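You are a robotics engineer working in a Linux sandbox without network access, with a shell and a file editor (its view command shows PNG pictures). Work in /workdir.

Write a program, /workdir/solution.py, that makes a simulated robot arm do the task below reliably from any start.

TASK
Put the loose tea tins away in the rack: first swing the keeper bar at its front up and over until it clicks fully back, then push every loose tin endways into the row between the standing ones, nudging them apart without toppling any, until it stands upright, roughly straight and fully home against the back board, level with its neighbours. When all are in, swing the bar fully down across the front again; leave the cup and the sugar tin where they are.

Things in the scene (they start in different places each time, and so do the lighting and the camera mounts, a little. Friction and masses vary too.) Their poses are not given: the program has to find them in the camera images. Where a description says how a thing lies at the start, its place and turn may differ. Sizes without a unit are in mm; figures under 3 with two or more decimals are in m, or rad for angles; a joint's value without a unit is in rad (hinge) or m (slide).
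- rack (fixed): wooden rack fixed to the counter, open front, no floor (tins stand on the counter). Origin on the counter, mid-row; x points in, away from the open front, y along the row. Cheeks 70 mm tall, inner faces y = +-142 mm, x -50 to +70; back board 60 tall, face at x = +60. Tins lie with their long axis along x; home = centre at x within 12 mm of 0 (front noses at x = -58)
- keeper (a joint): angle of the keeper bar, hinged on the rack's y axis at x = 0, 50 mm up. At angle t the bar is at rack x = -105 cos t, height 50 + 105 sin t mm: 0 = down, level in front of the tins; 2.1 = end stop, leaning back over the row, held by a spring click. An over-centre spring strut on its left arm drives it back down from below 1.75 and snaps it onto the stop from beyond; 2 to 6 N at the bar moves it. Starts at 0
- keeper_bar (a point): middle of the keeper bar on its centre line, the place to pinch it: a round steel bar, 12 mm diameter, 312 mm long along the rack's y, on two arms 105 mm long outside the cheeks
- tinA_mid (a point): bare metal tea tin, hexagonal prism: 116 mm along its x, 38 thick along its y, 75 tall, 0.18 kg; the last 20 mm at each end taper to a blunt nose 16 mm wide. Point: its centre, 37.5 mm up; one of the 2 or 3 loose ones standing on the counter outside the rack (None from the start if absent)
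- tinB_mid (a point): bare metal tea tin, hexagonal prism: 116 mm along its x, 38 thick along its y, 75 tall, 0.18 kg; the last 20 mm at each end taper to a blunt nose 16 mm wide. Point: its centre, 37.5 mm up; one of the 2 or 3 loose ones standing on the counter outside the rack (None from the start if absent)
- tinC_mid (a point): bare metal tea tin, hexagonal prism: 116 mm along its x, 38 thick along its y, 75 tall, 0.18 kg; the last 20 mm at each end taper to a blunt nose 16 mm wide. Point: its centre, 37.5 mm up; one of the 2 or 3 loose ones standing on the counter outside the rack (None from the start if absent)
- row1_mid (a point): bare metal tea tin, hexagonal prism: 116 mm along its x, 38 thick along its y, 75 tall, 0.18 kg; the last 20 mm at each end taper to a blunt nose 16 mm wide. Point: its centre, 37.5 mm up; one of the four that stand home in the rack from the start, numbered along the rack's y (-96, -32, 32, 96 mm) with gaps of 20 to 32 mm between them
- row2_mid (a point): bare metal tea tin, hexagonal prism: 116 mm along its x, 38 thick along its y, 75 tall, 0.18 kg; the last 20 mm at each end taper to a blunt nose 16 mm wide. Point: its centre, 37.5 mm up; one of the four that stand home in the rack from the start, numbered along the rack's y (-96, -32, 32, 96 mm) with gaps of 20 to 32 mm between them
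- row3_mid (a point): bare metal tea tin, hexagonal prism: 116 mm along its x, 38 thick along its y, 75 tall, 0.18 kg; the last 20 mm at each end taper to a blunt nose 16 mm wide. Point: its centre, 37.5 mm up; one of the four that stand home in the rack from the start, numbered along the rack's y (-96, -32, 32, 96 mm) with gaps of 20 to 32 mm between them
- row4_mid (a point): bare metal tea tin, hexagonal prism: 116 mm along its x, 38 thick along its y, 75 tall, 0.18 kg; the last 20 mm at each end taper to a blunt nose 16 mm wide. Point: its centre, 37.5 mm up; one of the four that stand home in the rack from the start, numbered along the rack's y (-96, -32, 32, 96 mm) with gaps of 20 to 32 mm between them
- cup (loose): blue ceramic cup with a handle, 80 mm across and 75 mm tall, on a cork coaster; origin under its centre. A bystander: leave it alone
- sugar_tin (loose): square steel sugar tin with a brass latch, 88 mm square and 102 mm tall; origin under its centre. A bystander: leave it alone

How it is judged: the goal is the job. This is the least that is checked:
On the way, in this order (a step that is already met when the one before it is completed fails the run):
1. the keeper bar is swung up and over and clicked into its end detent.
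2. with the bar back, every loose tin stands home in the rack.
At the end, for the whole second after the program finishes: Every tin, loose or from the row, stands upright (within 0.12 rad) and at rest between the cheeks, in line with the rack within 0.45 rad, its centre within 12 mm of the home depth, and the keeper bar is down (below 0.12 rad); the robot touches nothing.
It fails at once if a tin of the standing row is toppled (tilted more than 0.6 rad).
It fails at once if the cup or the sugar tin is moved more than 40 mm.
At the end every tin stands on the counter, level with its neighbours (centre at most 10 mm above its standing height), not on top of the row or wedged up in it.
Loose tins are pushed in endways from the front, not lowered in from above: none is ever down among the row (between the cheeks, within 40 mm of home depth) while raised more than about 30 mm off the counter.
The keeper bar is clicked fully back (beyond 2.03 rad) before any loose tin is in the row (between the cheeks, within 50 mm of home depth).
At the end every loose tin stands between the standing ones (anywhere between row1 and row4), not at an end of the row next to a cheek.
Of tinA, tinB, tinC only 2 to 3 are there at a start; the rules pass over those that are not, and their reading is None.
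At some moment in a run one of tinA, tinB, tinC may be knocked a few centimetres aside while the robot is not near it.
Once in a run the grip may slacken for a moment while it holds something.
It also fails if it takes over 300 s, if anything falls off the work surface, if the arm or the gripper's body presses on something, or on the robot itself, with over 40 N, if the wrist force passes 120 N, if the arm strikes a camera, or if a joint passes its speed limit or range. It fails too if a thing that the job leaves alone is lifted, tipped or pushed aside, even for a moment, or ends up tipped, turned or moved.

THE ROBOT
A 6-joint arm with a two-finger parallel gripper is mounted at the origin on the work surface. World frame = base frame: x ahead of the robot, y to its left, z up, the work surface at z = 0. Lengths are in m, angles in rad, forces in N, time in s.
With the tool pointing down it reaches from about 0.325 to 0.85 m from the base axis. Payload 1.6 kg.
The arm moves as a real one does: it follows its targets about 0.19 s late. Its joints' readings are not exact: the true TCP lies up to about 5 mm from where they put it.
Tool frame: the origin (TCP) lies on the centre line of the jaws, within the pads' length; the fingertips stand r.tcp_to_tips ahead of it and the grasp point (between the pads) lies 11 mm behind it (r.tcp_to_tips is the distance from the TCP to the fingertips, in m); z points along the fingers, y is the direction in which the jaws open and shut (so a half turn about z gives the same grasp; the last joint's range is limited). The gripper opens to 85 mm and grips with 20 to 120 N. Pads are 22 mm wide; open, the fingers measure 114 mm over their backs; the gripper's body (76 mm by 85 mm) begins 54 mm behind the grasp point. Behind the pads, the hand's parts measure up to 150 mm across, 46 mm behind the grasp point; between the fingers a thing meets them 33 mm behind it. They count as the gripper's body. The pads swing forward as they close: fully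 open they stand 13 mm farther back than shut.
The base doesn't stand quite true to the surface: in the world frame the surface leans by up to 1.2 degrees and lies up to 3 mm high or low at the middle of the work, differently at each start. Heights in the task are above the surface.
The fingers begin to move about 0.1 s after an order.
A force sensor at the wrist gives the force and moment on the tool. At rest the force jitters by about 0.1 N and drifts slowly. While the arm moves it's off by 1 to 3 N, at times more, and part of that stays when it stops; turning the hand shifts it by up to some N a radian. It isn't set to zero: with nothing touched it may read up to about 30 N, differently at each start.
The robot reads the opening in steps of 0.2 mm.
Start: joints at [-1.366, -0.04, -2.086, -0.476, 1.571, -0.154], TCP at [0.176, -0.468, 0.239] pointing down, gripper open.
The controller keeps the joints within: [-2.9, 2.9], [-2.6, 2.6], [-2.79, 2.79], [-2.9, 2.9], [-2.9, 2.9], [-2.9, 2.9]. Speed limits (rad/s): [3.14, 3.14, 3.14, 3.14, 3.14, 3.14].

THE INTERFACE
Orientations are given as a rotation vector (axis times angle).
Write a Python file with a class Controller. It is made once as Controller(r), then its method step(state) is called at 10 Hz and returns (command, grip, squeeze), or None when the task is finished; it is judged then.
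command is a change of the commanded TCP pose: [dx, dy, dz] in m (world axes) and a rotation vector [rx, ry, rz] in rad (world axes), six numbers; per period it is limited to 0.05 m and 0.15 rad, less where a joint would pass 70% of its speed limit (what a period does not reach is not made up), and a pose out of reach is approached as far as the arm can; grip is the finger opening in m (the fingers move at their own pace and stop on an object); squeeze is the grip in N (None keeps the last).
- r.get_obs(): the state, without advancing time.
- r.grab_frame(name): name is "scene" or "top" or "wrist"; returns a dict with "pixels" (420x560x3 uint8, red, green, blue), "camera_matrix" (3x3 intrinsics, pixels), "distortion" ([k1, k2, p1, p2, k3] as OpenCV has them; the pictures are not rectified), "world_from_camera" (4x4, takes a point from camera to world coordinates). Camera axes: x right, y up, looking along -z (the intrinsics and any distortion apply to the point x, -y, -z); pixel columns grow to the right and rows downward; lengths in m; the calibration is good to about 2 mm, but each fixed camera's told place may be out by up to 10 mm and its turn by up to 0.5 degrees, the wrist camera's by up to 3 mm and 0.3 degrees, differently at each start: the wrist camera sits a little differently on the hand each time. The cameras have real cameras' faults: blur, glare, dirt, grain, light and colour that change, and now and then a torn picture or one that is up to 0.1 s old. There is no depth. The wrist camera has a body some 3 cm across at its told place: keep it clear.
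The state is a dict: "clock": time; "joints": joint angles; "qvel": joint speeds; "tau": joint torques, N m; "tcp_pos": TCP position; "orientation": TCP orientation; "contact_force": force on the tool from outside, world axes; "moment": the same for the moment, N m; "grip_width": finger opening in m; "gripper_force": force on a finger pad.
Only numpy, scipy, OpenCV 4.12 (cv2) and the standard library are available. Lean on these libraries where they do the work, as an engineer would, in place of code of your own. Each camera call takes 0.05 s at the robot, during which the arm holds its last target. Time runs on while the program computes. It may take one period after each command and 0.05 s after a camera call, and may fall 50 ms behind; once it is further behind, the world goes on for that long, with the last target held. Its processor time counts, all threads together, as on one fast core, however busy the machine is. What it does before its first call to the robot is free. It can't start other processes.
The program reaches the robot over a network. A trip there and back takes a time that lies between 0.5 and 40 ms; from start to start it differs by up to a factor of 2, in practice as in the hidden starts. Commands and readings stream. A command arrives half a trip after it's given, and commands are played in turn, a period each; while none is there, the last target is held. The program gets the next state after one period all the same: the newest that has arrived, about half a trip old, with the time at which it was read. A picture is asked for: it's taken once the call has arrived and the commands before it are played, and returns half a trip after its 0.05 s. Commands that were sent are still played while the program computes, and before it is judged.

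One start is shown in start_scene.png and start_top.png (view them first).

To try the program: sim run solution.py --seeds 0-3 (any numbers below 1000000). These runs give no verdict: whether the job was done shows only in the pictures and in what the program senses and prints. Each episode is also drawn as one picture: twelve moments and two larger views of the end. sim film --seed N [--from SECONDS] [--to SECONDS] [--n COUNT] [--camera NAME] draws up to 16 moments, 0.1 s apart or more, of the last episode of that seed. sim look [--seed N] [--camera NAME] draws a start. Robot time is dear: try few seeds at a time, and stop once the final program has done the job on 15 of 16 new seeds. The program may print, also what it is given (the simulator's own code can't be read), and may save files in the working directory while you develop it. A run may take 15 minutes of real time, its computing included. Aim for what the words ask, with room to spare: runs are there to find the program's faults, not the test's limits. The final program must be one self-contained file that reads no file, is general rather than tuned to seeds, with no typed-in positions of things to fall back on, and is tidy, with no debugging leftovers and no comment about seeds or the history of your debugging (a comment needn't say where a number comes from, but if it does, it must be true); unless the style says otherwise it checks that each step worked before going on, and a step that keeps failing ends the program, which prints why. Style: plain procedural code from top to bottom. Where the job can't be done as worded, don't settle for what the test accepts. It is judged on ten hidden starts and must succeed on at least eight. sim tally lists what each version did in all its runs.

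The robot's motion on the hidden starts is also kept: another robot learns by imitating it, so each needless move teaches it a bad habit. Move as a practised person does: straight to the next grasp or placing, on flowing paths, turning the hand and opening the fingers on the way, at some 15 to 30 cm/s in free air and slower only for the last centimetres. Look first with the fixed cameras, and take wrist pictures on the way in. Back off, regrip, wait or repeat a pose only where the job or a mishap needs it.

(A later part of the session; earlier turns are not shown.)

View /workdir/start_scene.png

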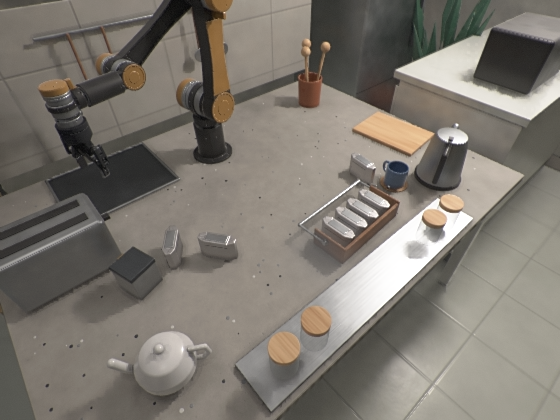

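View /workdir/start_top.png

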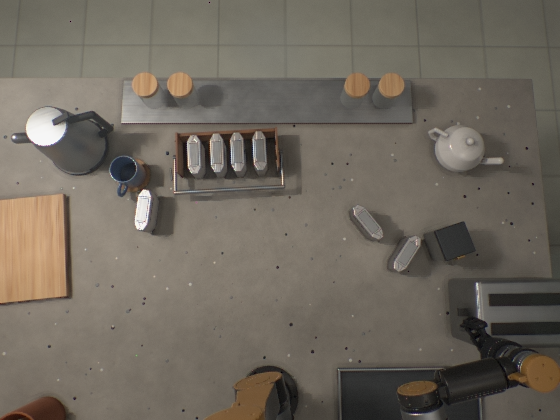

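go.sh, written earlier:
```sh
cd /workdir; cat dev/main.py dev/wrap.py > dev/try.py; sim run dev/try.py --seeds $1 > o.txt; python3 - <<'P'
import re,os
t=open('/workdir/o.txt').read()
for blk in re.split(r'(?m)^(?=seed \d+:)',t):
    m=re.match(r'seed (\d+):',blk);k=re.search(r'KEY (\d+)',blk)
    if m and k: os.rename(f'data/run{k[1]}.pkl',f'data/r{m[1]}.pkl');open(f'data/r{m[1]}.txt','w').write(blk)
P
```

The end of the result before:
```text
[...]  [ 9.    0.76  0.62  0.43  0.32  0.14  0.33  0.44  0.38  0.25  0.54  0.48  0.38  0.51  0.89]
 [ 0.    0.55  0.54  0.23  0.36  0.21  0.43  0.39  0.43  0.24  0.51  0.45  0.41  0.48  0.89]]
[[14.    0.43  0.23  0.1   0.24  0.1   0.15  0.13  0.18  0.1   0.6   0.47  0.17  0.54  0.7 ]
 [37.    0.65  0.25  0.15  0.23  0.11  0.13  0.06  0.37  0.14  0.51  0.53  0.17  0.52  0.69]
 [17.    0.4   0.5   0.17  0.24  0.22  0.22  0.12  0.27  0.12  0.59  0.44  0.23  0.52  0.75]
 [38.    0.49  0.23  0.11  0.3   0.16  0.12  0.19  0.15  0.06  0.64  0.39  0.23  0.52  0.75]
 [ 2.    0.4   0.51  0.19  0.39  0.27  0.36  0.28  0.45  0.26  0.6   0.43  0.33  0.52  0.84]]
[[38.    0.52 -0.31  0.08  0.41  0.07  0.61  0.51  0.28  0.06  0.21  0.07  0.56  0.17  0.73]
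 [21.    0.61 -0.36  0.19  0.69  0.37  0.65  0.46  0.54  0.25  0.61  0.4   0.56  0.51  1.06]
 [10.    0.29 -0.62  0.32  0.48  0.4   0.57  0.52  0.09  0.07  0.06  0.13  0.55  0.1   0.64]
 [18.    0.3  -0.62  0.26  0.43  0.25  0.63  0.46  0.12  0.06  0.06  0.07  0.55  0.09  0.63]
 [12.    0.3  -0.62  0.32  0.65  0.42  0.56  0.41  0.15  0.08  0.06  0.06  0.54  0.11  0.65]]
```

```bash
cd /workdir/dev; python3 - <<'E'
s=open('main.py').read()
def between(a,b,new):
    global s
    i=s.index(a);j=s.index(b,i);s=s[:i]+new+s[j:]
def rep(a,b):
    global s
    assert a in s,a
    s=s.replace(a,b)
rep('''def find_lids(frame, around, half, angles, cell):''','''def find_lids(frame, around, half, angles, cell, signed=True):''')
rep("half, angles, cell)\n    return found -","half, angles, cell, signed=signed)\n    return found -")
rep("lid = find_lids(frame, pose, (reach, reach), angles, 0.002)[0]","# Close up, a lid may be no brighter than the counter and show only as an outline.\n    lid = find_lids(frame, pose, (reach, reach), angles, 0.0015, signed=False)[0]")
rep("if lid[4] > 0.45 and share > 0.5 else","if lid[4] > 0.5 and share > 0.45 else")
between('def scan_for_tins','    kept = []','''def scan_for_tins(top, side=None):
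    """Poses of the tins that the top camera sees in front of the robot; a second view may vouch for a faint one."""
    tins = []
    for lid in find_lids(top, np.array([0.53, 0, 0, 0]), (0.32, 0.62), np.arange(36) * np.pi / 36, 0.003)[:14]:
        pose = fit_tin(top, lid, 0, (2, 1.5))[0]
        quality = min(likeness(top, pose))
        vouched = (side is not None and lid[4] > 0.6 and 0.3 < quality <= 0.5
                   and find_lids(side, pose, (0.03, 0.03), [-0.06, 0, 0.06], 0.002, signed=False)[0, 4] > 0.5)
        if (vouched or lid[4] > 0.55 and quality > 0.5) and np.hypot(*pose[:2]) > MIN_REACH - 0.03:
            tins.append((quality + lid[4], pose))
''')
rep("REACH = (0.325, 0.85)","MIN_REACH = 0.325");rep("REACH[0]","MIN_REACH")
rep('''        top = picture(arm, "top", 3)
        tins = scan_for_tins(top)''','''        top, side = picture(arm, "top", 3), picture(arm, "scene")
        tins = scan_for_tins(top, side)''')
rep('find_bystanders(top, picture(arm, "scene"))','find_bystanders(top, side, rack)')
rep("def find_bystanders(top, side):","def find_bystanders(top, side, rack):")
rep("window, (0.3, 0.6), np.arange(24)","window, (0.3, 0.7), np.arange(24)")
rep('''            votes.append((square[4] + other[4], square if first is top else other))''','''            if not inside_rack(rack, square, BAR_ARM):
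                votes.append((square[4] + other[4], square if first is top else other))''')
rep('''    sugar = max(votes''','''    if not votes:
        raise Failure("the fixed cameras do not show the sugar tin")
    sugar = max(votes''')
rep("signed=False)[:8]","signed=False)[:12]")
# tight grasp
rep('''    arm.grip = TIN_OPENING if room > 0.010 else TIN_OPENING - 0.010
''','''    # Close to another thing, open less and grip higher, with the fingers' knuckles above the sugar tin.
    arm.grip, arm.grip_z = (TIN_OPENING, GRIP_Z) if room > 0.012 else (TIN_OPENING - 0.008, GRIP_Z + 0.012)
''')
rep("hand = hand_over(seen, -GRIP_BACK, GRIP_Z)","hand = hand_over(seen, -GRIP_BACK, arm.grip_z)")
rep("yield from let_go(arm, TIN_OPENING, 0.045)","yield from let_go(arm, TIN_OPENING - 0.008, 0.045)")
rep('''def hand_for_tin(world, x, y, lift=0.0):
    """The hand pose that puts a held tin's centre at a place in the rack."""
    return in_rack(world, np.array([x - GRIP_BACK, y, GRIP_Z + lift, 0]))''','''def hand_for_tin(arm, world, x, y, lift):
    """The hand pose that puts a held tin's centre at a place in the rack."""
    return in_rack(world, np.array([x - GRIP_BACK, y, arm.grip_z + lift, 0]))''')
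s=s.replace("hand_for_tin(world,","hand_for_tin(arm, world,").replace("line_up(world,","line_up(arm, world,")
rep("world.rack[2] + GRIP_Z - 0.015","world.rack[2] + arm.grip_z - 0.015")
rep("grip=TIN_OPENING, squeeze=BAR_SQUEEZE, ","grip=TIN_OPENING, squeeze=BAR_SQUEEZE, grip_z=GRIP_Z, ")
between("    # Kitchen things stand","    if not good.any","""    # Other kitchen things stand farther out than the tins, so neither hand nor nose may swing outward.
    nose = paths[..., :2] + (GRIP_BACK + TIN_HALF) * np.stack([np.cos(paths[..., 3]), np.sin(paths[..., 3])], -1)
    extent = np.maximum(np.abs(paths[..., :2]), np.abs(nose))
    good = ((room >= needed) & (room > 0) & (radius > min(MIN_REACH, radius[0, 0], radius[0, -1]) - 0.005)
            & (extent < np.maximum(extent[0, 0], extent[0, -1]) + 0.015).all(2)).all(1)
""")
open('main.py','w').write(s)
t=open('t7.py').read().replace("line_up(w,","line_up(arm,w,").replace("arm.pose=hand_at","arm.grip_z=.05;arm.pose=hand_at").replace("range(20,60)","range(60)").replace("print(s,*info)","print(s,len(w.row)-4,*[i for i in info if 'HIGH' in i or i.startswith('room') and int(i.split()[1])<15],end=' | ')").replace("range(0,40,5)","range(20,60,5)")
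open('t7.py','w').write(t)
E
python3 t7.py; echo; python3 - <<'E'
import pickle,main
from main import *
f=open('/workdir/data/r8.pkl','rb')
while True:
    (st,q,g,nm),fr,w=pickle.load(f)
    if 'carry' in nm and st['clock']>30: break
arm=SimpleNamespace(grip_z=.05);e=line_up(arm,w,.07);print(q,e,w.rack,w.sugar.mean(0))
L,H,K=obstacle_maps(w,[]);print(clearance(L,q,HELD_TIN),clearance(H,q,WIDE_HAND),plan_carry(q,e,L,H) is None)
E
```

```text
0 3 | 1 2 | 2 3 | 3 2 | 4 2 | 5 2 | 6 2 | 7 3 room 12 | 8 3 | 9 3 | 10 2 | 11 2 | 12 3 | 13 3 | 14 3 | 15 3 room 8 | 16 3 | 17 2 | 18 3 | 19 3 | 20 3 | 21 3 | 22 2 | 23 3 | 24 2 | 25 3 | 26 3 | 27 3 | 28 2 room 12 | 29 2 | 30 3 | 31 2 | 32 2 | 33 2 | 34 3 room 0 | 35 3 | 36 2 | 37 2 | 38 3 | 39 3 room 8 | 40 3 | 41 3 | 42 2 | 43 3 | 44 2 | 45 2 | 46 2 | 47 3 | 48 2 | 49 3 | 50 3 | 51 3 | 52 2 | 53 2 | 54 2 room 0 | 55 3 | 56 2 | 57 2 | 58 3 | 59 3 | 
[ 0.57810287 -0.27100557  0.04830802  0.04257666] [0.38515262 0.02596634 0.05019509 0.06346109] [ 0.54827185 -0.03380921 -0.00580491  0.06346109] [ 0.41159257 -0.49987473]
0.036000002 0.012 True
```

```bash
cd /workdir/dev; sed -i 's/for size in (0.12, 0.26)/for size in (0.12, 0.26, 0.42)/' main.py
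bash go.sh 14,21,34,54 ; grep -v 'option\|hidden set() new set\|tin fit\|KEY\|printed\|row fit\|row wrist\|slot\|drawn' ../o.txt; python3 dips.py 14 21 34 54 | cut -c1-130; python3 ends.py; cp ../m.png ../m3.png
cp wrap.py wrap0.py; cat >> wrap.py <<'E'

_D=Controller;_cr=check_row;_fired=set()
def check_row(arm,world,camera):
    o=_cr(arm,world,camera)
    if camera=='top' and 'fake' not in _fired and len(world.row)==6:
        _fired.add('fake');world.row[1][0]=-.02;return 1
    return o
class Controller(_D):
    n=0;k=0
    def step(s,st):
        c=super().step(st)
        if c is None: return c
        g=s.job;nm=[]
        while g is not None and getattr(g,'gi_frame',None): nm.append(g.gi_code.co_name);g=g.gi_yieldfrom
        w=s.arm.world;x=to_local(w.rack,st['tcp_pos'])
        s.k=s.k+1 if 'carry_in' in nm else 0
        for name,cond in (('bar','open_keeper' in nm and st['grip_width']<.014 and x[2]>.09),('tin',s.k==10),('tin2','carry_in' in nm and len(w.row)==5 and -.115<x[0]<-.1 and abs(x[1])<.1),('bar2','close_keeper' in nm and st['grip_width']<.014 and 'swing_bar' in nm and x[0]<.045)):
            if cond and name not in _fired: _fired.add(name);s.n=3;print('INJECT',name)
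        if s.n>0: s.n-=1;return c[0],st['grip_width']+.012,c[2]
        return c
E
bash go.sh 3; mv wrap.py wrap_inject.py; mv wrap0.py wrap.py;  grep -v 'option\|tin fit\|KEY\|printed\|row fit' ../o.txt; python3 ends.py
```

View /workdir/m3.png

```text
seed 14: ran (47.16 s, 0.78 s of it while the program computed)
  peaks (forces smoothed over 0.04 s; joint_speed as a share of its limit): {'wrist_N': 37.97, 'joint_speed': 0.36}
    7.2 swing 2.086172963305144 give [-0.001  0.     0.002] touch -0.0010076529739888108
    10.4   row top [-0 -97 -0.01] [0 -32 -0.01] [0 33 -0.01] [-0 97 -0.01]
    17.1 push 0.0026 [-11.3905   0.5371   6.7266]
    20.5   row top [-0 -97 -0.01] [1 -41 0.04] [1 0 -0.03] [1 41 -0.07] [-0 96 -0.01]
    26.4 push 0.0033 [-7.1794  0.4261  4.1557]
    31.2   row top [0 -117 0.18] [0 -74 0.07] [1 -32 -0.03] [1 6 -0.03] [0 45 -0.03] [-0 96 -0.01]
    38.5 push 0.0013 [-13.9852  -0.5428   7.9075]
    44.7 swing 0.032108244993764155 give [0.0007 0.     0.0007] touch 0.0
    45.8   row top [-0 -121 0.08] [0 -80 0.05] [1 -42 0.04] [1 -4 0.04] [1 34 0.04] [1 76 -0.06] [2 118 -0.14]
    45.8 Done: put away 3 tins.
seed 21: ran (47.77 s, 0.81 s of it while the program computed)
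  peaks (forces smoothed over 0.04 s; joint_speed as a share of its limit): {'wrist_N': 54.56, 'joint_speed': 0.33}
    8.0 swing 2.1095685615586675 give [-0.0019  0.      0.0001] touch -0.0019181488209319788
    8.3 loose 3 hidden {2} new set()
    11.6 loose 2 hidden {1} new set()
    11.6   row top [-0 -94 0.00] [0 -31 0.00] [0 30 -0.00] [-0 95 -0.00]
    14.7 loose 2 hidden {1} new set()
    17.2 push 0.0019 [-7.458  -0.8453  2.8246]
    21.1 loose 1 hidden {0} new set()
    21.1   row top [-0 -94 0.00] [1 -43 0.07] [1 -1 0.01] [0 40 -0.08] [-0 95 -0.00]
    24.6 loose 1 hidden {0} new set()
    27.2 push 0.0023 [-16.6134  -2.1848   9.172 ]
    31.2   row top [1 -116 0.21] [1 -74 0.13] [1 -31 -0.01] [1 8 -0.03] [-0 47 -0.03] [-0 94 0.00]
    39.1 push 0.001 [-14.6171  -0.6578   5.3434]
    45.3 swing 0.03796932445436116 give [-0.0004  0.      0.0022] touch 0.0
    46.4   row top [0 -121 0.08] [1 -81 0.07] [1 -43 0.07] [1 -5 0.07] [0 33 0.06] [0 75 -0.03] [0 118 -0.14]
    46.4 Done: put away 3 tins.
seed 34: ran (48.42 s, 0.82 s of it while the program computed)
  peaks (forces smoothed over 0.04 s; joint_speed as a share of its limit): {'wrist_N': 47.13, 'joint_speed': 0.41}
    7.6 swing 2.1022469838827975 give [-0.0011  0.     -0.0001] touch -0.0012208557355190984
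    11.1 loose 2 hidden {0} new set()
    11.1   row top [0 -94 0.01] [0 -29 0.01] [0 30 0.00] [-0 93 -0.00]
    18.5 push 0.0022 [-13.9085   0.6798   6.8539]
    22.7   row top [0 -94 0.01] [1 -39 0.13] [1 3 0.05] [1 45 -0.04] [-0 93 -0.00]
    29.1 push 0.0012 [-12.3879  -0.7736   6.0184]
    33.2   row top [-0 -94 0.01] [1 -45 0.09] [1 -7 0.09] [1 31 0.07] [0 74 -0.05] [1 117 -0.16]
    39.8 push 0.0029 [-7.6146  1.1016  4.0633]
    45.9 swing 0.028970915558403924 give [0.0002 0.     0.0012] touch 0.0
    47.0   row top [2 -117 0.16] [2 -75 0.07] [1 -33 -0.01] [1 5 -0.02] [1 42 -0.02] [1 80 -0.02] [0 120 -0.08]
    47.0 Done: put away 3 tins.
seed 54: ran (51.8 s, 0.58 s of it while the program computed)
  peaks (forces smoothed over 0.04 s; joint_speed as a share of its limit): {'wrist_N': 53.91, 'joint_speed': 0.41}
    7.5 swing 2.097984487035099 give [-0.0023  0.      0.0004] touch -0.002340831118827596
    11.5   row top [0 -98 0.00] [0 -30 -0.00] [-0 29 -0.00] [0 98 -0.01]
    17.1 push 0.003 [-12.211    1.2862   4.5832]
    20.7   row top [2 -105 0.08] [2 -64 0.05] [2 -23 -0.01] [-0 29 -0.00] [0 98 -0.00]
    27.1 push 0.0007 [-13.7772  -0.9503   5.5054]
    33.3 swing 0.02701815083053914 give [0.0004 0.     0.0014] touch 0.0
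    34.4   row top [1 -107 0.13] [-16 -70 0.12] [2 -24 -0.00] [2 21 0.01] [2 62 -0.03] [2 102 -0.06]
    34.4   row top [1 -107 0.13] [-16 -70 0.12] [2 -24 -0.00] [2 22 0.01] [2 62 -0.03] [2 102 -0.06]
    39.2 swing 2.099873127612158 give [0.     0.     0.0012] touch 4.169914997852341e-05
    39.5 A tin has been knocked out of the row; pushing it home.
    43.2 push 0.0037 [-15.7963   2.3736  14.1684]
    49.3 swing 0.03020183518304579 give [0.0004 0.     0.0014] touch 0.0
    50.4   row top [1 -109 0.14] [1 -69 0.15] [2 -23 -0.00] [2 22 0.01] [2 62 -0.03] [2 102 -0.06]
    50.4 Done: put away 2 tins.
4 run
14 {'open_keeper': 39, 'fetch': 2, 'carry': 12, 'push_home': 24, 'close_keeper': 20, 'other': 0} []
21 {'open_keeper': 55, 'fetch': 2, 'carry': 13, 'push_home': 24, 'close_keeper': 18, 'other': 0} []
34 {'open_keeper': 48, 'fetch': 2, 'carry': 13, 'push_home': 22, 'close_keeper': 14, 'other': 0} [(12.3, 't_tins_away/carry_in', [
54 {'open_keeper': 55, 'fetch': 2, 'carry': 20, 'push_home': 32, 'close_keeper': 37, 'other': 0} []
seed 3: ran (73.09 s, 0.94 s of it while the program computed)
  peaks (forces smoothed over 0.04 s; joint_speed as a share of its limit): {'wrist_N': 53.8, 'joint_speed': 0.41}
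    5.6 INJECT bar
    6.0 The keeper bar was missed or slipped; taking it again.
    11.5 swing 2.082131475332355 give [-0.0003  0.      0.0034] touch -1.9514057963105524e-05
    11.8 loose 2 hidden {0} new set()
    14.7 loose 1 hidden set() new set()
    14.7   row top [-1 -96 0.01] [0 -34 0.00] [0 33 0.00] [-0 97 0.00]
    14.9 slot 0 1 -0.0652 -0.0652
    15.8 INJECT tin
    16.1 The tin slipped out of the fingers.
    18.2   row wrist [0 -96 0.00] [1 -35 0.00] [1 32 0.00] [1 97 0.01]
    18.2 KNOCK 0.014235570748645893
    18.2 loose 2 hidden set() new set()
    20.7 loose 1 hidden set() new set()
    20.7   row top [-0 -96 0.00] [0 -34 0.01] [0 33 0.00] [-0 97 0.00]
    21.0 slot 0 1 -0.0652 -0.0652
    23.5 loose 1 hidden set() new set()
    26.3 push 0.0032 [-9.9242  2.2124  5.0202]
    27.1   row wrist [3 -103 0.10] [3 -64 0.10] [3 -21 -0.05] [2 33 0.01] -
    31.1 loose 0 hidden set() new set()
    31.1   row top [1 -103 0.12] [1 -64 0.11] [1 -19 -0.04] [0 33 0.01] [-0 97 0.00]
    31.4 slot 2 4 0.0651 0.0651
    34.6 INJECT tin2
    34.9 The tin slipped out of the fingers.
    36.8   row wrist [1 -102 0.11] [2 -64 0.11] [2 -20 -0.06] [2 28 0.07] [2 100 -0.05]
    36.8 KNOCK 0.016474019388339645
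    36.8 loose 1 hidden set() new set()
    39.3 MOVED [-0.008   0.0252 -0.0088 -0.4357]
    40.1 loose 0 hidden set() new set()
    40.1   row top [1 -103 0.11] [1 -64 0.11] [1 -19 -0.04] [1 29 0.08] [1 106 -0.20]
    40.3 slot 2 4 0.0675 0.0675
    40.3 HIGH carry True
    44.4 loose 0 hidden set() new set()
    47.2 push 0.0019 [-15.4298   1.4484   8.1817]
    48.0   row wrist - [2 -64 0.08] [2 -21 -0.06] [2 23 0.01] [2 61 0.00] [2 106 -0.17]
    48.9   row wrist [2 -102 0.09] [2 -63 0.07] [2 -20 -0.07] [2 23 0.01] [2 62 -0.01] -
    51.1 INJECT bar2
    51.5 The keeper bar was missed or slipped; taking it again.
    54.1 swing 0.035695355568017555 give [ 0.0002  0.     -0.    ] touch 0.0006902711524439995
    55.2   row top [1 -103 0.12] [1 -64 0.11] [1 -19 -0.04] [1 24 0.02] [1 62 0.01] [1 108 -0.17]
    60.0 swing 2.087267030257789 give [-0.001   0.      0.0025] touch -0.0008234229483943719
    60.3 A tin has been knocked out of the row; pushing it home.
    64.3 push 0.0039 [-11.0756  -2.161    4.5025]
    65.1   row wrist [4 -104 0.11] [3 -64 0.13] [3 -21 -0.05] [4 23 0.02] [3 63 0.05] -
    66.0   row wrist [3 -103 0.11] [3 -64 0.12] [3 -20 -0.05] - - [-3 107 -0.12]
    70.6 swing 0.02718398273910339 give [0.0012 0.     0.0003] touch 0.0
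    71.7   row top [1 -103 0.13] [1 -65 0.12] [1 -19 -0.04] [1 24 0.01] [1 63 0.01] [1 109 -0.17]
    71.7 Done: put away 2 tins.
seed 3 drawn, picture: /workdir/pics/film_86_3.png
1 run
```

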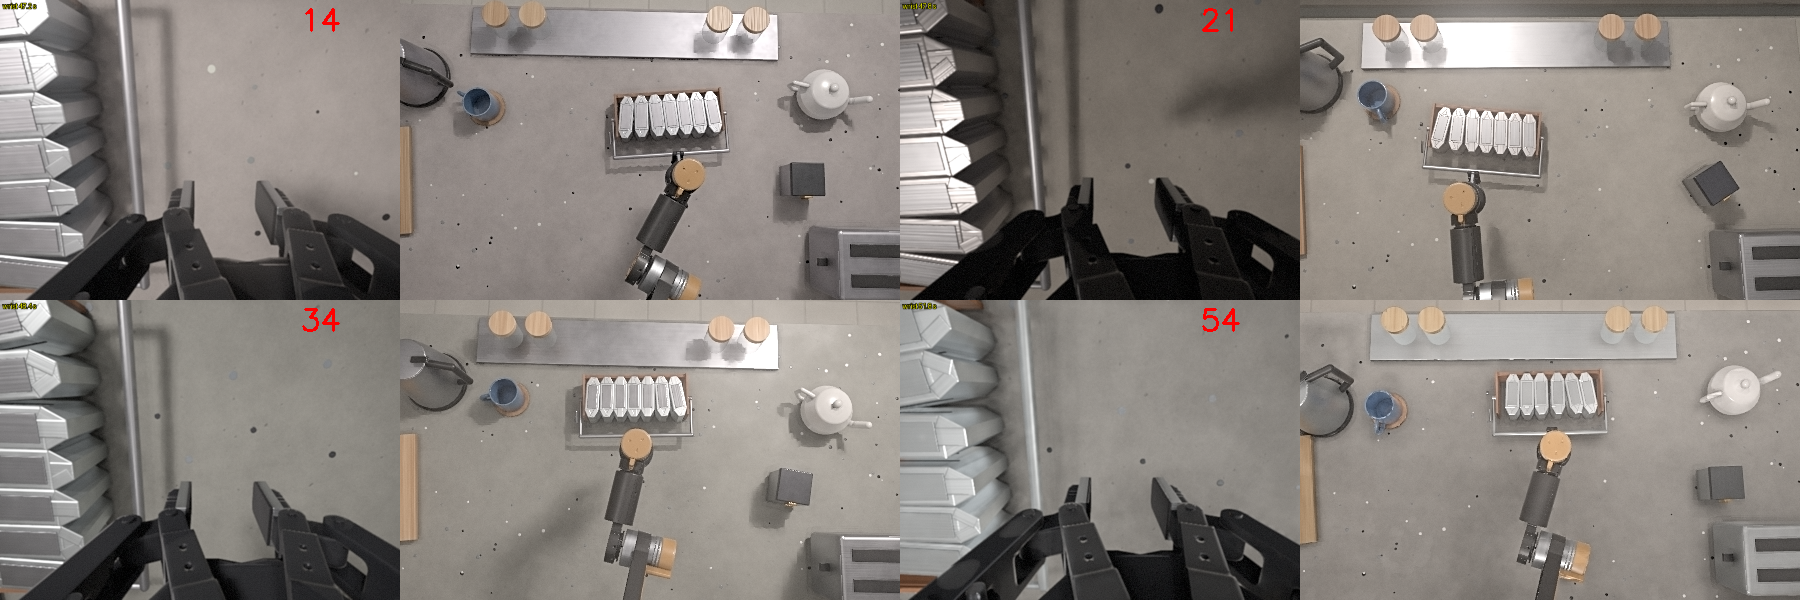

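```bash
cd /workdir/dev; python3 - <<'E'
s=open('main.py').read()
def rep(a,b):
    global s
    assert a in s,a
    s=s.replace(a,b)
i=s.index('def put_down');j=s.index('def push_home')
s=s[:i]+'''def put_down(arm, world, earlier):
    """After a mishap, leave the tin on the counter; if it is still held, first back off towards an earlier pose."""
    if holding(arm, TIN_WIDTH):
        yield from recoil(arm, arm.pose + (earlier - arm.pose) * min(1, 0.04 / (distance_to(arm.pose, earlier) + 1e-9)))
        x, y, _ = to_local(world.rack, arm.pose)
        if abs(y) < CHEEK_Y and x > LINE_UP_X - GRIP_BACK:
            yield from glide(arm, line_up(arm, world, y), SLOW)
        arm.force_zero = arm.state["contact_force"]
        floor = np.r_[arm.pose[:2], world.rack[2] + arm.grip_z - 0.015, arm.pose[3]]
        while arm.pose[2] > floor[2] + 0.001 and force(arm, world)[2] < 5:
            yield from steer(arm, floor, 0.02 if arm.pose[2] < floor[2] + 0.04 else SLOW)
    yield from let_go(arm, TIN_OPENING, 0.050)
    world.loose.append(np.r_[hand_over(arm.pose, GRIP_BACK, 0)[:2], world.rack[2], arm.pose[3]])


'''+s[j:]
rep("def wrap(angle, period=2 * np.pi):\n    return (angle + period / 2) % period - period / 2","def wrap(angle):\n    return (angle + np.pi) % (2 * np.pi) - np.pi")
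open('main.py','w').write(s)
E
cat > still.py <<'E'
import sys
from c import run
from main import *
for s in sys.argv[1:]:
    log,fr,w=run(s);T=[f for t,n,f in fr if n=='top'];a,b=T[0],T[-1];out=[]
    for P,z in ((w.cup,.08),(w.sugar,.102)):
        c=P.mean(0)-(w.rack-w.rack_from_top)[:2];u,v=project(a,np.r_[c,z]).round().astype(int)
        A,B=[cv2.GaussianBlur(f['pixels'][v-22:v+22,u-22:u+22].astype('f4').mean(2),(0,0),1) for f in (a,b)]
        W=cv2.findTransformECC(A,B,np.eye(2,3,dtype='f4'),cv2.MOTION_EUCLIDEAN)[1]
        out.append('%.1fmm %.3frad'%(np.linalg.norm(W@[22,22,1]-22)*2.8,W[1,0]))
    print(s,'cup',out[0],'sugar',out[1])
E
python3 still.py 34 54 14 21 7 8; grep 'row wrist' ../data/r54.txt; grep -v '#DBG' main.py > ../solution.py; cat ../solution.py
```

```text
34 cup 0.1mm 0.000rad sugar 0.4mm 0.006rad
54 cup 0.4mm 0.003rad sugar 0.4mm -0.003rad
14 cup 1.8mm -0.009rad sugar 0.8mm -0.007rad
21 cup 0.1mm -0.000rad sugar 0.2mm -0.001rad
7 cup 0.0mm -0.000rad sugar 0.2mm 0.016rad
8 cup 1.2mm 0.005rad sugar 0.2mm 0.007rad
    17.9   row wrist [2 -103 0.09] [2 -62 0.05] [2 -22 0.00] [-0 32 0.00] [1 101 0.00]
    27.9   row wrist - [0 -65 0.03] [-0 -25 0.01] [-0 21 0.02] [-0 61 -0.02] [-1 102 -0.05]
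    28.8   row wrist [0 -103 0.08] [1 -63 0.04] [0 -23 0.01] [0 22 0.00] [-1 63 -0.02] [-3 103 -0.05]
    44.0   row wrist [2 -107 0.16] [2 -67 0.16] [2 -22 0.01] [2 25 -0.00] [1 65 -0.02] -
    44.8   row wrist [2 -106 0.15] [2 -67 0.16] [2 -22 0.02] [6 24 0.00] [5 64 -0.02] [5 104 -0.05]
"""Put the loose tea tins away in the rack.

The job is the generator do_job() at the bottom; it yields one command per period.
The hand always points down. Its pose is (x, y, z, heading), where heading is the
direction of the wrist camera's side of the hand.
A thing's pose is (x, y, z, yaw), where z is the height of the counter under it.
"""
import itertools
from types import SimpleNamespace

import cv2
import numpy as np
from scipy import ndimage
from scipy.spatial.transform import Rotation

cv2.setNumThreads(1)

# Sizes of the things, m.
TIN_HALF, TIN_WIDTH, TIN_HEIGHT, NOSE_WIDTH = 0.058, 0.038, 0.075, 0.016
TIN = np.array([[58, 8], [38, 19], [-38, 19], [-58, 8], [-58, -8], [-38, -19], [38, -19], [58, -8]]) * 1e-3
SUGAR, SUGAR_HEIGHT = np.array([[1, 1], [-1, 1], [-1, -1], [1, -1]]) * 0.044, 0.102
CUP_RADIUS, CUP_HEIGHT = 0.040, 0.080
ROW_Y = np.array([-0.096, -0.032, 0.032, 0.096])
CHEEK_Y, BOARD_X = 0.142, 0.060
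BAR_ARM, HINGE_Z, BAR_HALF = 0.105, 0.050, 0.156
BAR_DEAD_CENTRE, BAR_STOP = 1.75, 2.1
MIN_REACH = 0.325

# The hand and its motion. Heights are those of the TCP above the counter.
PERIOD = 0.1
METRIC = np.array([1, 1, 1, 0.22])      # a turn of 1 rad counts as this much travel
ACCELERATION = 0.6
FAST, MEDIUM, SLOW = 0.28, 0.14, 0.06
GIVE = 1.4e-5                           # how far the hand yields per newton and period
TRAVEL_Z, GATE_Z, GRIP_Z, PUSH_Z = 0.175, 0.115, 0.050, 0.046
PAD_HALF = 0.011
BAR_DEPTH = 0.015                       # the bar is pinched this far behind the TCP
GRIP_BACK = 0.025                       # a tin is held this far behind its centre
TIN_OPENING, BAR_OPENING, BAR_WIDTH = 0.062, 0.040, 0.012
TIN_SQUEEZE, BAR_SQUEEZE = 45, 20
LINE_UP_X = -2 * TIN_HALF - 0.018       # a tin's centre, with its nose just short of the row
STANDS_OUT = -0.007                     # a tin whose centre is short of this is not home
RELEASE_X = -0.051                      # a tin's centre, with the fingers just short of the row
WRIST_TURN = 2.7                        # largest heading away from the arm's own bearing
FINGER_ROW, PALM_ROW, JAW_COLUMN = 250, 345, 310    # where the hand shows in a wrist picture


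class Failure(Exception):
    """A step that could not be done; the text says why."""


# ---------------------------------------------------------------- geometry

def turn(points, angle):
    c, s = np.cos(angle), np.sin(angle)
    return np.asarray(points, float) @ np.array([[c, s], [-s, c]])


def wrap(angle):
    return (angle + np.pi) % (2 * np.pi) - np.pi


def to_world(pose, points):
    """Points (..., 3) in a thing's frame, to the world."""
    points = np.asarray(points, float)
    return np.concatenate([turn(points[..., :2], pose[3]), points[..., 2:]], -1) + pose[:3]


def turn_level(vector, angle):
    """A 3-vector turned about the vertical."""
    return np.r_[turn(vector[:2], angle), vector[2]]


def to_local(pose, points):
    offset = np.asarray(points, float)[..., :3] - pose[:3]
    return np.concatenate([turn(offset[..., :2], -pose[3]), offset[..., 2:]], -1)


def distance_to(pose, goal):
    return np.linalg.norm((goal - pose) * METRIC)


def at_height(points, z):
    return np.concatenate([points, np.full(points.shape[:-1] + (1,), z)], -1)


def outline(polygon, step):
    """Points along a counter-clockwise polygon, and the inward normals there."""
    points, normals = [], []
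    for a, b in zip(polygon, np.roll(polygon, -1, 0)):
        length = np.linalg.norm(b - a)
        count = max(1, round(length / step))
        points.append(a + (np.arange(count)[:, None] + 0.5) / count * (b - a))
        normals.append(np.tile(turn((b - a) / length, np.pi / 2), (count, 1)))
    return np.vstack(points), np.vstack(normals)


def circle(radius):
    angles = np.arange(24) * np.pi / 12
    return radius * np.c_[np.cos(angles), np.sin(angles)]


def box(x0, x1, y0, y1):
    return np.array([[x1, y1], [x0, y1], [x0, y0], [x1, y0]])


# ------------------------------------------------------------------ vision

def project(frame, points):
    """Pixels (column, row) of world points (..., 3)."""
    pose, matrix = frame["world_from_camera"], frame["camera_matrix"]
    k1, k2, p1, p2, k3 = frame["distortion"]
    local = (points - pose[:3, 3]) @ pose[:3, :3]
    depth = np.maximum(-local[..., 2], 0.01)
    x, y = local[..., 0] / depth, -local[..., 1] / depth
    r2 = x * x + y * y
    bounded = np.minimum(r2, 1.5)
    gain = 1 + bounded * (k1 + bounded * (k2 + bounded * k3))
    u = x * gain + 2 * p1 * x * y + p2 * (r2 + 2 * x * x)
    v = y * gain + 2 * p2 * x * y + p1 * (r2 + 2 * y * y)
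    return np.stack([matrix[0, 0] * u + matrix[0, 2], matrix[1, 1] * v + matrix[1, 2]], -1)


def picture(arm, camera, count=1):
    """A frame, with its log brightness (edges do not depend on exposure) and the part clear of the hand."""
    frames = [arm.robot.grab_frame(camera) for _ in range(count)]
    frame = dict(frames[0], camera=camera)
    pixels = np.median([f["pixels"] for f in frames], 0) if count > 1 else frame["pixels"]
    red, green, blue = cv2.split(cv2.GaussianBlur(pixels.astype(np.float32), (0, 0), 0.7))
    grey = (np.minimum(np.minimum(red, green), blue) + (red + green + blue) / 3) / 2
    frame["light"] = np.log(grey + 1 + 0.1 * grey.mean())
    frame["blue"] = np.log((blue + 10) / (red + 10))
    frame["clear"] = np.pad(np.ones(np.array(grey.shape) - 8, np.float32), 4)
    if camera == "wrist":
        between = np.abs(np.arange(grey.shape[1]) - JAW_COLUMN) < 1050 * arm.state["grip_width"] - 8
        frame["clear"][FINGER_ROW:, ~between] = 0
        frame["clear"][PALM_ROW:] = 0
    return frame


def sample(image, pixels):
    return cv2.remap(image, pixels.astype(np.float32), None, cv2.INTER_LINEAR, borderMode=cv2.BORDER_REPLICATE)


def find_shape(frame, polygon, window, half, angles, cell, image="light", signed=True):
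    """Match a level outline in a window (a pose, z at the outline's height) of the given half sizes.

    Returns rows (x, y, z, yaw, score), best first. A signed match wants the inside brighter.
    """
    points, normals = outline(polygon, 1.3 * cell)
    rim = int(np.linalg.norm(polygon, axis=1).max() / cell) + 1
    axes = [np.arange(-n, n + 1) * cell for n in np.round(np.array(half) / cell).astype(int) + rim]
    grid = to_world(window, at_height(np.stack(np.meshgrid(*axes, indexing="ij"), -1), 0.0))
    plan = sample(frame[image], project(frame, grid))
    plan = cv2.GaussianBlur(plan, (0, 0), 0.6)
    slope = (cv2.Sobel(plan, -1, 0, 1) + 1j * cv2.Sobel(plan, -1, 1, 0)) / 8
    size = np.abs(slope)
    power = 1 if signed else 2
    field = (slope / (size + 1e-9)) ** power * (size / (size + 2 * np.median(size) + 0.005))
    parts = np.ascontiguousarray(field.real), np.ascontiguousarray(field.imag)
    rows, columns = plan.shape[0] - 2 * rim, plan.shape[1] - 2 * rim
    weights = 1 + np.abs(normals[:, 0]) * signed
    scores = np.zeros((len(angles), rows, columns), np.float32)
    for score, angle in zip(scores, angles):
        cells = np.round(turn(points, angle) / cell).astype(int) + rim
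        wanted = (turn(normals, angle) @ [1, 1j]) ** power * weights / weights.sum()
        for (i, j), w in zip(cells, wanted):
            cv2.scaleAdd(parts[0][i:i + rows, j:j + columns], w.real, score, score)
            cv2.scaleAdd(parts[1][i:i + rows, j:j + columns], w.imag, score, score)
    best = scores.max(0)
    i, j = np.nonzero(best == ndimage.maximum_filter(best, 2 * int(0.022 / cell) + 1))
    found = np.c_[grid[i + rim, j + rim], window[3] + np.asarray(angles)[scores[:, i, j].argmax(0)], best[i, j]]
    return found[np.argsort(-found[:, 4])]


def find_lids(frame, around, half, angles, cell, signed=True):
    """Tins standing near a pose, as rows (x, y, z, yaw, score)."""
    found = find_shape(frame, TIN, around[:4] + [0, 0, TIN_HEIGHT, 0], half, angles, cell, signed=signed)
    return found - [0, 0, TIN_HEIGHT, 0, 0]


LID_POINTS, LID_NORMALS = outline(TIN, 0.003)


def fit_edges(frame, place, points, normals, spread, reaches):
    """Move a model of lid edges onto the picture's edges.

    place(parameters, points) puts model points into the world; the parameters start at zero
    and are expected within about spread. Returns them, and the share of the edges found.
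    """
    spread = np.asarray(spread, float)
    scaled = np.zeros(len(spread))
    tangents = at_height(turn(normals, -np.pi / 2), 0.0) * 1e-3
    for reach in reaches:
        pixels = project(frame, place(scaled * spread, points))
        along = project(frame, place(scaled * spread, points + tangents)) - pixels
        along /= np.linalg.norm(along, axis=1)[:, None]
        inward = np.c_[along[:, 1], -along[:, 0]]
        steps = np.arange(-reach - 1, reach + 1.01, 0.25)
        line = pixels[:, None] + steps[:, None] * inward[:, None]
        profile = sum(sample(frame["light"], line + k * along[:, None]) for k in (-1.5, 0, 1.5))
        rise, steps = (profile[:, 8:] - profile[:, :-8]) / 6, steps[4:-4]
        peak = (rise * np.exp(-0.5 * (steps / reach) ** 2)).argmax(1)
        strength = rise[np.arange(len(peak)), peak]
        inside = sample(frame["clear"], pixels[None])[0] > 0.99
        weight = inside * np.clip(strength / (np.abs(strength) + 0.02), 0, 1)
        edge = pixels + steps[peak, None] * inward

        def misses(values):
            return ((project(frame, place(values * spread, points)) - edge) * inward).sum(1)

        # The model is nearly linear over one round.
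        base = misses(scaled)
        slopes = np.stack([misses(scaled + 0.1 * e) - base for e in np.eye(len(scaled))], 1) / 0.1
        step = np.zeros(len(scaled))
        for _ in range(6):
            trust = weight / (1 + ((base + slopes @ step) / (0.25 * reach)) ** 2)
            step = -np.linalg.solve(slopes.T @ (trust[:, None] * slopes) + np.eye(len(scaled)),
                                    slopes.T @ (trust * base) + scaled)
        scaled = scaled + step
    agree = (weight > 0.3) & (np.abs(misses(scaled)) < 1.2)
    return scaled * spread, agree.sum() / max(inside.sum(), 0.5 * len(points))


def fit_tin(frame, pose, height_spread, reaches=(6, 3, 2)):
    """Refine the pose of a standing tin; also returns the share of its lid's edges found."""
    change, share = fit_edges(frame, lambda p, points: to_world(pose[:4] + p, points),
                              at_height(LID_POINTS, TIN_HEIGHT), LID_NORMALS,
                              [0.005, 0.005, height_spread, 0.1], reaches)
    return pose[:4] + change, share


def likeness(frame, pose):
    """How well each end of a lid at this pose shows its tapering sides, up to 1."""
    points = to_world(pose, at_height(LID_POINTS, TIN_HEIGHT))
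    normals = at_height(turn(LID_NORMALS, pose[3]), 0.0)
    tangents = at_height(turn(LID_NORMALS, pose[3] + np.pi / 2), 0.0)
    across, along = (np.diff(sample(frame["light"], project(frame, points[:, None] + [[-0.002], [0.002]] * d[:, None])))[:, 0]
                     for d in (normals, tangents))
    size = np.hypot(across, along) + 1e-9
    votes = np.clip(across / size, 0, 1) ** 6 * size / (size + 0.02)
    votes *= sample(frame["clear"], project(frame, points)[None])[0]
    return [votes[side * LID_POINTS[:, 0] > 0.030].mean() for side in (-1, 1)]


def scan_for_tins(top, side=None):
    """Poses of the tins that the top camera sees in front of the robot; a second view may vouch for a faint one."""
    tins = []
    for lid in find_lids(top, np.array([0.53, 0, 0, 0]), (0.32, 0.62), np.arange(36) * np.pi / 36, 0.003)[:14]:
        pose = fit_tin(top, lid, 0, (2, 1.5))[0]
        quality = min(likeness(top, pose))
        vouched = (side is not None and lid[4] > 0.6 and 0.3 < quality <= 0.5
                   and find_lids(side, pose, (0.03, 0.03), [-0.06, 0, 0.06], 0.002, signed=False)[0, 4] > 0.5)
        if (vouched or lid[4] > 0.55 and quality > 0.5) and np.hypot(*pose[:2]) > MIN_REACH - 0.03:
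            tins.append((quality + lid[4], pose))
    kept = []
    for _, pose in sorted(tins, key=lambda t: -t[0]):
        if all(np.linalg.norm(pose[:2] - other[:2]) > 0.033 for other in kept):
            kept.append(pose)
    return kept


def find_row(tins):
    """The rack's pose and the indices of its four tins, in order; None if no four stand in a row."""
    best, best_error = None, 0.010
    for chosen in itertools.combinations(np.argsort([t[1] for t in tins]), 4):
        centres = np.array([tins[i][:3] for i in chosen])
        along = ROW_Y @ centres
        rack = np.r_[centres.mean(0), np.arctan2(-along[0], along[1])]
        error = np.abs(to_local(rack, centres)[:, :2] - np.c_[np.zeros(4), ROW_Y]).max()
        if error < best_error:
            best, best_error = (rack, chosen), error
    return best


def find_bystanders(top, side, rack):
    """Outlines of the cup, with its coaster and handle, and of the sugar tin."""
    cup = find_shape(top, circle(CUP_RADIUS), np.array([0.53, 0, CUP_HEIGHT, 0]), (0.3, 0.6), [0], 0.004, "blue")[0]
    window, votes = np.array([0.53, 0, SUGAR_HEIGHT, 0]), []
    for first, second in ((top, side), (side, top)):
        for square in find_shape(first, SUGAR, window, (0.3, 0.7), np.arange(24) * np.pi / 48, 0.003, signed=False)[:12]:
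            other = find_shape(second, SUGAR, square[:4], (0.035, 0.035), [-0.05, 0, 0.05], 0.003, signed=False)[0]
            if not inside_rack(rack, square, BAR_ARM):
                votes.append((square[4] + other[4], square if first is top else other))
    if not votes:
        raise Failure("the fixed cameras do not show the sugar tin")
    sugar = max(votes, key=lambda vote: vote[0])[1]
    return circle(CUP_RADIUS + 0.028) + cup[:2], turn(SUGAR * 1.08, sugar[3]) + sugar[:2]


def survey(arm):
    """Find everything with the fixed cameras."""
    for _ in range(3):
        top, side = picture(arm, "top", 3), picture(arm, "scene")
        tins = scan_for_tins(top, side)
        found = find_row(tins)
        if found and len(tins) >= 6:
            break
    if not found or len(tins) < 5:
        raise Failure("the top camera does not show the row and loose tins")
    rack, chosen = found
    cup, sugar = find_bystanders(top, side, rack)
    row = [np.array([0, to_local(rack, tins[i])[1], 0, 0]) for i in chosen]
< truncated lines 315-698 >
....03
        yield from steer(arm, hand_at(pose, GATE_Z if lined_up and not misses else TRAVEL_Z - 0.02), 0.08)
        here = measured_pose(arm)
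        if distance_to(here, hand_at(pose, here[2] - pose[2])) > 0.03:
            continue
        seen = look(pose, misses)
        if seen is None:
            misses += 1
            if misses > 4:
                return None
        elif last is not None and distance_to(seen * [1, 1, 0.5, 1], last * [1, 1, 0.5, 1]) < 0.004:
            pose = (seen + last) / 2
            while distance_to(arm.pose, hand_at(pose, arm.pose[2] - pose[2])) > 0.008:
                yield from steer(arm, hand_at(pose, GATE_Z), MEDIUM)
            return pose
        else:
            pose = last = seen
        yield from steer(arm, hand_at(pose, GATE_Z), 0.08)
    return None


def descend(arm, goal):
    """Go down to a grasp; returns False if the fingers land on something."""
    arm.force_zero = arm.state["contact_force"]
    while distance_to(arm.pose, goal) > 0.0003:
        yield from steer(arm, goal, MEDIUM)
        if arm.state["contact_force"][2] - arm.force_zero[2] > 12:
            yield from recoil(arm, measured_pose(arm) + [0, 0, 0.005, 0])
            return False
    return True


def rise(arm, world, blend=0.03):
    yield from glide(arm, np.r_[arm.pose[:2], world.rack[2] + TRAVEL_Z, arm.pose[3]], FAST, blend)


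# --------------------------------------------------------------- the steps

def hand_at_bar(rack, angle, above=0.0, along=0.0):
    place = [-BAR_ARM * np.cos(angle), along, HINGE_Z + BAR_ARM * np.sin(angle) - BAR_DEPTH + above]
    return np.r_[to_world(rack, place), rack[3] - np.pi / 2]


def bar_angle(arm, rack):
    """The angle of the bar in the fingers. It can slide along the pads, so x tells best once it is up."""
    x, _, z = to_local(rack, arm.state["tcp_pos"])
    return np.arccos(-x / BAR_ARM) if abs(x) < 0.7 * BAR_ARM else np.arctan2(z + BAR_DEPTH - HINGE_Z, -x)


def swing_bar(arm, world, start, stop, along):
    """From just above, pinch the bar, swing it and let go. Returns the angle to which it was held, or None."""
    reached = None
    if ((yield from descend(arm, hand_at_bar(world.rack, start, 0, along)))
            and (yield from pinch(arm, BAR_WIDTH, BAR_SQUEEZE))):
        rack = world.rack.copy()
        angle, speed, rolled, give = start, 0.0, 0.0, np.zeros(3)
        for _ in range(100):
            if not holding(arm, BAR_WIDTH):
                break
            reached = bar_angle(arm, world.rack)
            if start == 0 and reached < 0.2 and arm.state["grip_width"] < BAR_WIDTH + 0.001:
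                # The bar between the pads tells the rack's depth better than the camera does.
                error = to_local(world.rack, arm.state["tcp_pos"])[0] + BAR_ARM * np.cos(reached)
                world.rack[:3] = to_world(world.rack, [error, 0, 0])
            # Give way along the bar's arms, and go slower the more they are strained.
            outward = np.array([-np.cos(reached), 0, np.sin(reached)])
            strain = force(arm, world) @ outward
            give += GIVE * strain * outward
            if reached > 1.2 and stop > start:
                give[0] += 0.3 * (to_local(rack, world.rack)[0] - give[0])
            left = abs(stop - angle) * BAR_ARM
            limit = np.interp(angle, [0.8, 1.2], [0.08, MEDIUM]) * np.clip(1.5 - abs(strain) / 28, 0, 1)
            speed = min(speed + 0.025, limit, stopping_speed(left))
            angle += np.sign(stop - start) * speed * PERIOD / BAR_ARM
            if stop > start and angle < 1.15:
                # While it is lifted, the round bar rolls along whichever pad bears more of the load.
                rolled += BAR_WIDTH / 2 * speed * PERIOD / BAR_ARM * np.clip(strain / 8 + 1.4, -1, 1)
            yield from command(arm, hand_at_bar(np.r_[to_world(rack, give), rack[3]], angle, rolled, along))
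            if left < 1e-4:
                yield from let_go(arm, BAR_OPENING, 0.018)
                return bar_angle(arm, world.rack)
    yield from let_go(arm, BAR_OPENING, 0.018)
    return reached


def move_keeper(arm, world, start, stop, along=0.0):
    """Swing the bar from one of its ends to the other, starting from just above it."""
    for _ in range(4):
        reached = yield from swing_bar(arm, world, start, stop, along)
        if reached is not None and abs(reached - stop) < (0.07 if stop else 0.12):
            return
        print("The keeper bar was missed or slipped; taking it again.")
        # Once free, the bar springs to the end on its side of the dead centre.
        start = BAR_STOP - start if reached is None else BAR_STOP * (reached > BAR_DEAD_CENTRE)
        yield from rise(arm, world, 0.01)
        yield from glide(arm, hand_at_bar(world.rack, start, 0.12 if start == 0 else 0.045, along), FAST, 0.008)
    raise Failure("the keeper bar cannot be swung " + ("back" if stop else "down"))


def open_keeper(arm, world):
    arm.grip = BAR_OPENING
    rack = yield from come_down(arm, world.rack, lambda rack, z: hand_over(rack, -BAR_ARM, z, -np.pi / 2),
                                lambda rack, _: look_at_row(arm, world, rack))
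    if rack is None:
        raise Failure("the wrist camera does not find the row")
    adopt_rack(world, rack)
    yield from move_keeper(arm, world, 0.0, BAR_STOP)
    yield from rise(arm, world, 0.015)


def fetch(arm, world, pose):
    """Grip a loose tin by its rear; returns whether it is held. A tin seen but not gripped is noted as loose again."""
    low_map, high_map, _ = obstacle_maps(world, world.loose)
    room = grasp_room(hand_over(pose, -GRIP_BACK, 0), low_map, high_map)
    # Close to another thing, open less and grip higher, with the fingers' knuckles above the sugar tin.
    arm.grip, arm.grip_z = (TIN_OPENING, GRIP_Z) if room > 0.012 else (TIN_OPENING - 0.008, GRIP_Z + 0.012)
    seen = yield from come_down(arm, pose, lambda tin, z: hand_over(tin, -GRIP_BACK, z),
                                lambda tin, misses: look_at_tin(arm, tin, 0.08 if misses else 0.03))
    if seen is None:
        print("No tin stands where one was expected.")
        return False
    hand = hand_over(seen, -GRIP_BACK, arm.grip_z)
    knocked_too_near = distance_to(seen, pose) > 0.02 and grasp_room(hand, low_map, high_map) < min(room, 0.008)
    if not knocked_too_near and (yield from descend(arm, hand)):
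        arm.grip, arm.squeeze = 0.0, TIN_SQUEEZE
        yield from wait(arm, 1)
        frame = picture(arm, "top")
        update_loose(world, frame, seen)
        update_row(world, frame)
        if (yield from pinch(arm, TIN_WIDTH, TIN_SQUEEZE)):
            return True
        yield from let_go(arm, TIN_OPENING - 0.008, 0.045)
    print("The tin could not be gripped.")
    world.loose.append(seen)
    return False


def carry_in(arm, world, entry, final):
    """Carry the held tin to the row, slide it in as far as the fingers can go, and let go; returns whether it got there.

    A tin that is lost or blocked on the way is left on the counter and noted as loose again.
    """
    start = line_up(arm, world, entry)
    inward = [hand_for_tin(arm, world, -0.105, entry, 0.005), hand_for_tin(arm, world, -0.070, final, 0.003),
              hand_for_tin(arm, world, RELEASE_X, final, 0.003)]
    path = rounded(np.vstack([way_to_row(world, arm.pose, start), inward]))
    speeds = np.interp(way_along(path[::-1])[::-1] - distance_to(start, path[-1]), [-0.015, 0.045], [SLOW, 0.25])
    poses, give = timed(path, speeds), np.zeros(3)
    for step, pose in enumerate(poses):
        yield from command(arm, pose + np.r_[turn_level(give, world.rack[3]), 0])
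        felt = force(arm, world)
        if not holding(arm, TIN_WIDTH) or np.linalg.norm(felt[:2]) > 25:
            print("The tin was blocked." if holding(arm, TIN_WIDTH) else "The tin slipped out of the fingers.")
            yield from put_down(arm, world, poses[max(step - 4, 0)])
            return False
        # Yield sideways and upwards to what is more than a nudge.
        give[1:] += 2 * GIVE * (felt - np.clip(felt, -6, 6))[1:]
    yield from wait(arm, 1)
    arm.grip = TIN_WIDTH + 0.010
    yield from wait(arm, 1)
    update_loose(world, picture(arm, "top"), hand_over(arm.pose, GRIP_BACK, 0))
    yield from let_go(arm, arm.grip, TIN_WIDTH + 0.003)
    return True


def put_down(arm, world, earlier):
    """After a mishap, leave the tin on the counter; if it is still held, first back off towards an earlier pose."""
    if holding(arm, TIN_WIDTH):
        yield from recoil(arm, arm.pose + (earlier - arm.pose) * min(1, 0.04 / (distance_to(arm.pose, earlier) + 1e-9)))
        x, y, _ = to_local(world.rack, arm.pose)
        if abs(y) < CHEEK_Y and x > LINE_UP_X - GRIP_BACK:
            yield from glide(arm, line_up(arm, world, y), SLOW)
        arm.force_zero = arm.state["contact_force"]
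        floor = np.r_[arm.pose[:2], world.rack[2] + arm.grip_z - 0.015, arm.pose[3]]
        while arm.pose[2] > floor[2] + 0.001 and force(arm, world)[2] < 5:
            yield from steer(arm, floor, 0.02 if arm.pose[2] < floor[2] + 0.04 else SLOW)
    yield from let_go(arm, TIN_OPENING, 0.050)
    world.loose.append(np.r_[hand_over(arm.pose, GRIP_BACK, 0)[:2], world.rack[2], arm.pose[3]])


def push_home(arm, world, index):
    """Shut the fingers behind a tin of the row, push it until it meets the back board, and rise."""
    x, y, _, slant = world.row[index]
    y -= TIN_HALF * np.sin(slant)

    def place(forward, z=PUSH_Z):
        return in_rack(world, np.array([forward - TIN_HALF - PAD_HALF, y, z, 0]))

    def depth(pose):
        return to_local(world.rack, pose)[0] + TIN_HALF + PAD_HALF

    if arm.pose[2] > world.rack[2] + GATE_Z:
        arm.grip = 0.0
        yield from glide(arm, place(x - 0.015, TRAVEL_Z - 0.01), FAST, 0.012)
    yield from glide(arm, place(x - 0.010), MEDIUM, 0.006)
    arm.grip, arm.squeeze = 0.0, BAR_SQUEEZE
    for _ in range(8):
        yield from steer(arm, place(x - 0.010), MEDIUM)
        if arm.state["grip_width"] < 0.030:
            break
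    arm.force_zero = arm.state["contact_force"]
    home = BOARD_X - TIN_HALF
    for _ in range(80):
        ahead = depth(arm.pose)
        # The arm is stiff and late: go gently while the nose wedges a full row, and into the back board.
        wedging = not world.gaps and x - 0.003 < ahead < -0.025
        if ahead > home - 0.0045:
            yield from steer(arm, place(home + 0.007), 0.012)
        else:
            yield from steer(arm, place(home - 0.004), 0.025 if wedging else SLOW)
        reached = depth(arm.state["tcp_pos"])
        if -force(arm, world)[0] > (7 if reached > home - 0.005 else 22) or reached > home + 0.005:
            break
    world.row[index][0] = min(reached, home)
    yield from recoil(arm, place(reached - 0.003))
    yield from glide(arm, place(reached - 0.012, PUSH_Z + 0.004), MEDIUM, 0.005)
    while arm.state["tcp_pos"][2] < world.rack[2] + GATE_Z:
        yield from steer(arm, place(reached - 0.012, TRAVEL_Z), 0.2)


def level_row(arm, world, index):
    """Push a tin home, look at the row, and push any other that stands out."""
    for _ in range(4):
        yield from push_home(arm, world, index)
        index = check_row(arm, world, "wrist")
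        if index is None:
            yield from rise(arm, world, 0.02)
            return
        print("A tin stands out of the row; pushing it home.")
    raise Failure("a tin cannot be pushed home")


def look_again(arm, world):
    """After a mishap: from above the rack's front, see afresh where the tins stand."""
    yield from rise(arm, world, 0.01)
    yield from glide(arm, hand_over(world.rack, -0.080, TRAVEL_Z), FAST)
    yield from wait(arm, 3)
    update_row(world, picture(arm, "wrist"))
    update_loose(world, picture(arm, "top"))


def put_tins_away(arm, world):
    update_loose(world, picture(arm, "top"))
    mishaps = 0
    while world.loose:
        index, pose = choose_tin(arm, world)
        del world.loose[index]
        if (yield from fetch(arm, world, pose)):
            gap, index, entry, final = plan_slot(world, pose, len(world.loose))
            if (yield from carry_in(arm, world, entry, final)):
                add_to_row(world, gap, index, final)
                yield from level_row(arm, world, index)
                continue
        mishaps += 1
        if mishaps > 4:
            raise Failure("a tin cannot be brought to the row")
        yield from look_again(arm, world)
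    if len(world.row) < 6:
        raise Failure("fewer than two loose tins were found")


def close_keeper(arm, world):
    """Swing the bar down, checking before and after that no tin has been knocked out of the row."""
    for _ in range(4):
        arm.grip = BAR_OPENING
        above = hand_at_bar(world.rack, BAR_STOP, 0.045)
        # Early in its turn the hand's camera has the whole row in view.
        while measured_pose(arm)[3] > world.rack[3] - 0.45:
            yield from steer(arm, above, FAST)
        out = check_row(arm, world, "wrist")
        if out is None:
            yield from glide(arm, above, FAST, 0.008)
            yield from move_keeper(arm, world, BAR_STOP, 0.0)
            yield from glide(arm, hand_at_bar(world.rack, 0.0, 0.07), FAST, 0.035)
            yield from glide(arm, hand_over(world.rack, -0.185, GATE_Z + 0.02, -np.pi / 2), FAST)
            yield from wait(arm, 2)
            out = check_row(arm, world, "top")
            if out is None:
                return
            # Take the bar up again, at a place clear of that tin's nose.
            along = world.row[out][1] - np.copysign(0.07, world.row[out][1])
            yield from glide(arm, hand_at_bar(world.rack, 0.0, 0.08, along), FAST, 0.008)
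            yield from move_keeper(arm, world, 0.0, BAR_STOP, along)
            yield from rise(arm, world, 0.015)
        print("A tin has been knocked out of the row; pushing it home.")
        yield from level_row(arm, world, out)
    raise Failure("the row does not stay level")


def do_job(arm):
    world = survey(arm)
    yield from open_keeper(arm, world)
    yield from put_tins_away(arm, world)
    yield from close_keeper(arm, world)
    print("Done: put away", len(world.row) - 4, "tins.")


class Controller:
    def __init__(self, r):
        self.arm = SimpleNamespace(robot=r, state=None, pose=np.zeros(4), velocity=np.zeros(4), rotation=None,
                                   grip=TIN_OPENING, squeeze=BAR_SQUEEZE, grip_z=GRIP_Z, force_zero=np.zeros(3))
        self.job = do_job(self.arm)

    def step(self, state):
        arm = self.arm
        arm.state = {name: np.asarray(value) for name, value in state.items()}
        if arm.rotation is None:
            arm.pose, arm.rotation = measured_pose(arm), Rotation.from_rotvec(state["orientation"])
        try:
            return next(self.job, None)
        except Failure as failure:
            print("Stopped:", failure)
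            return None
```

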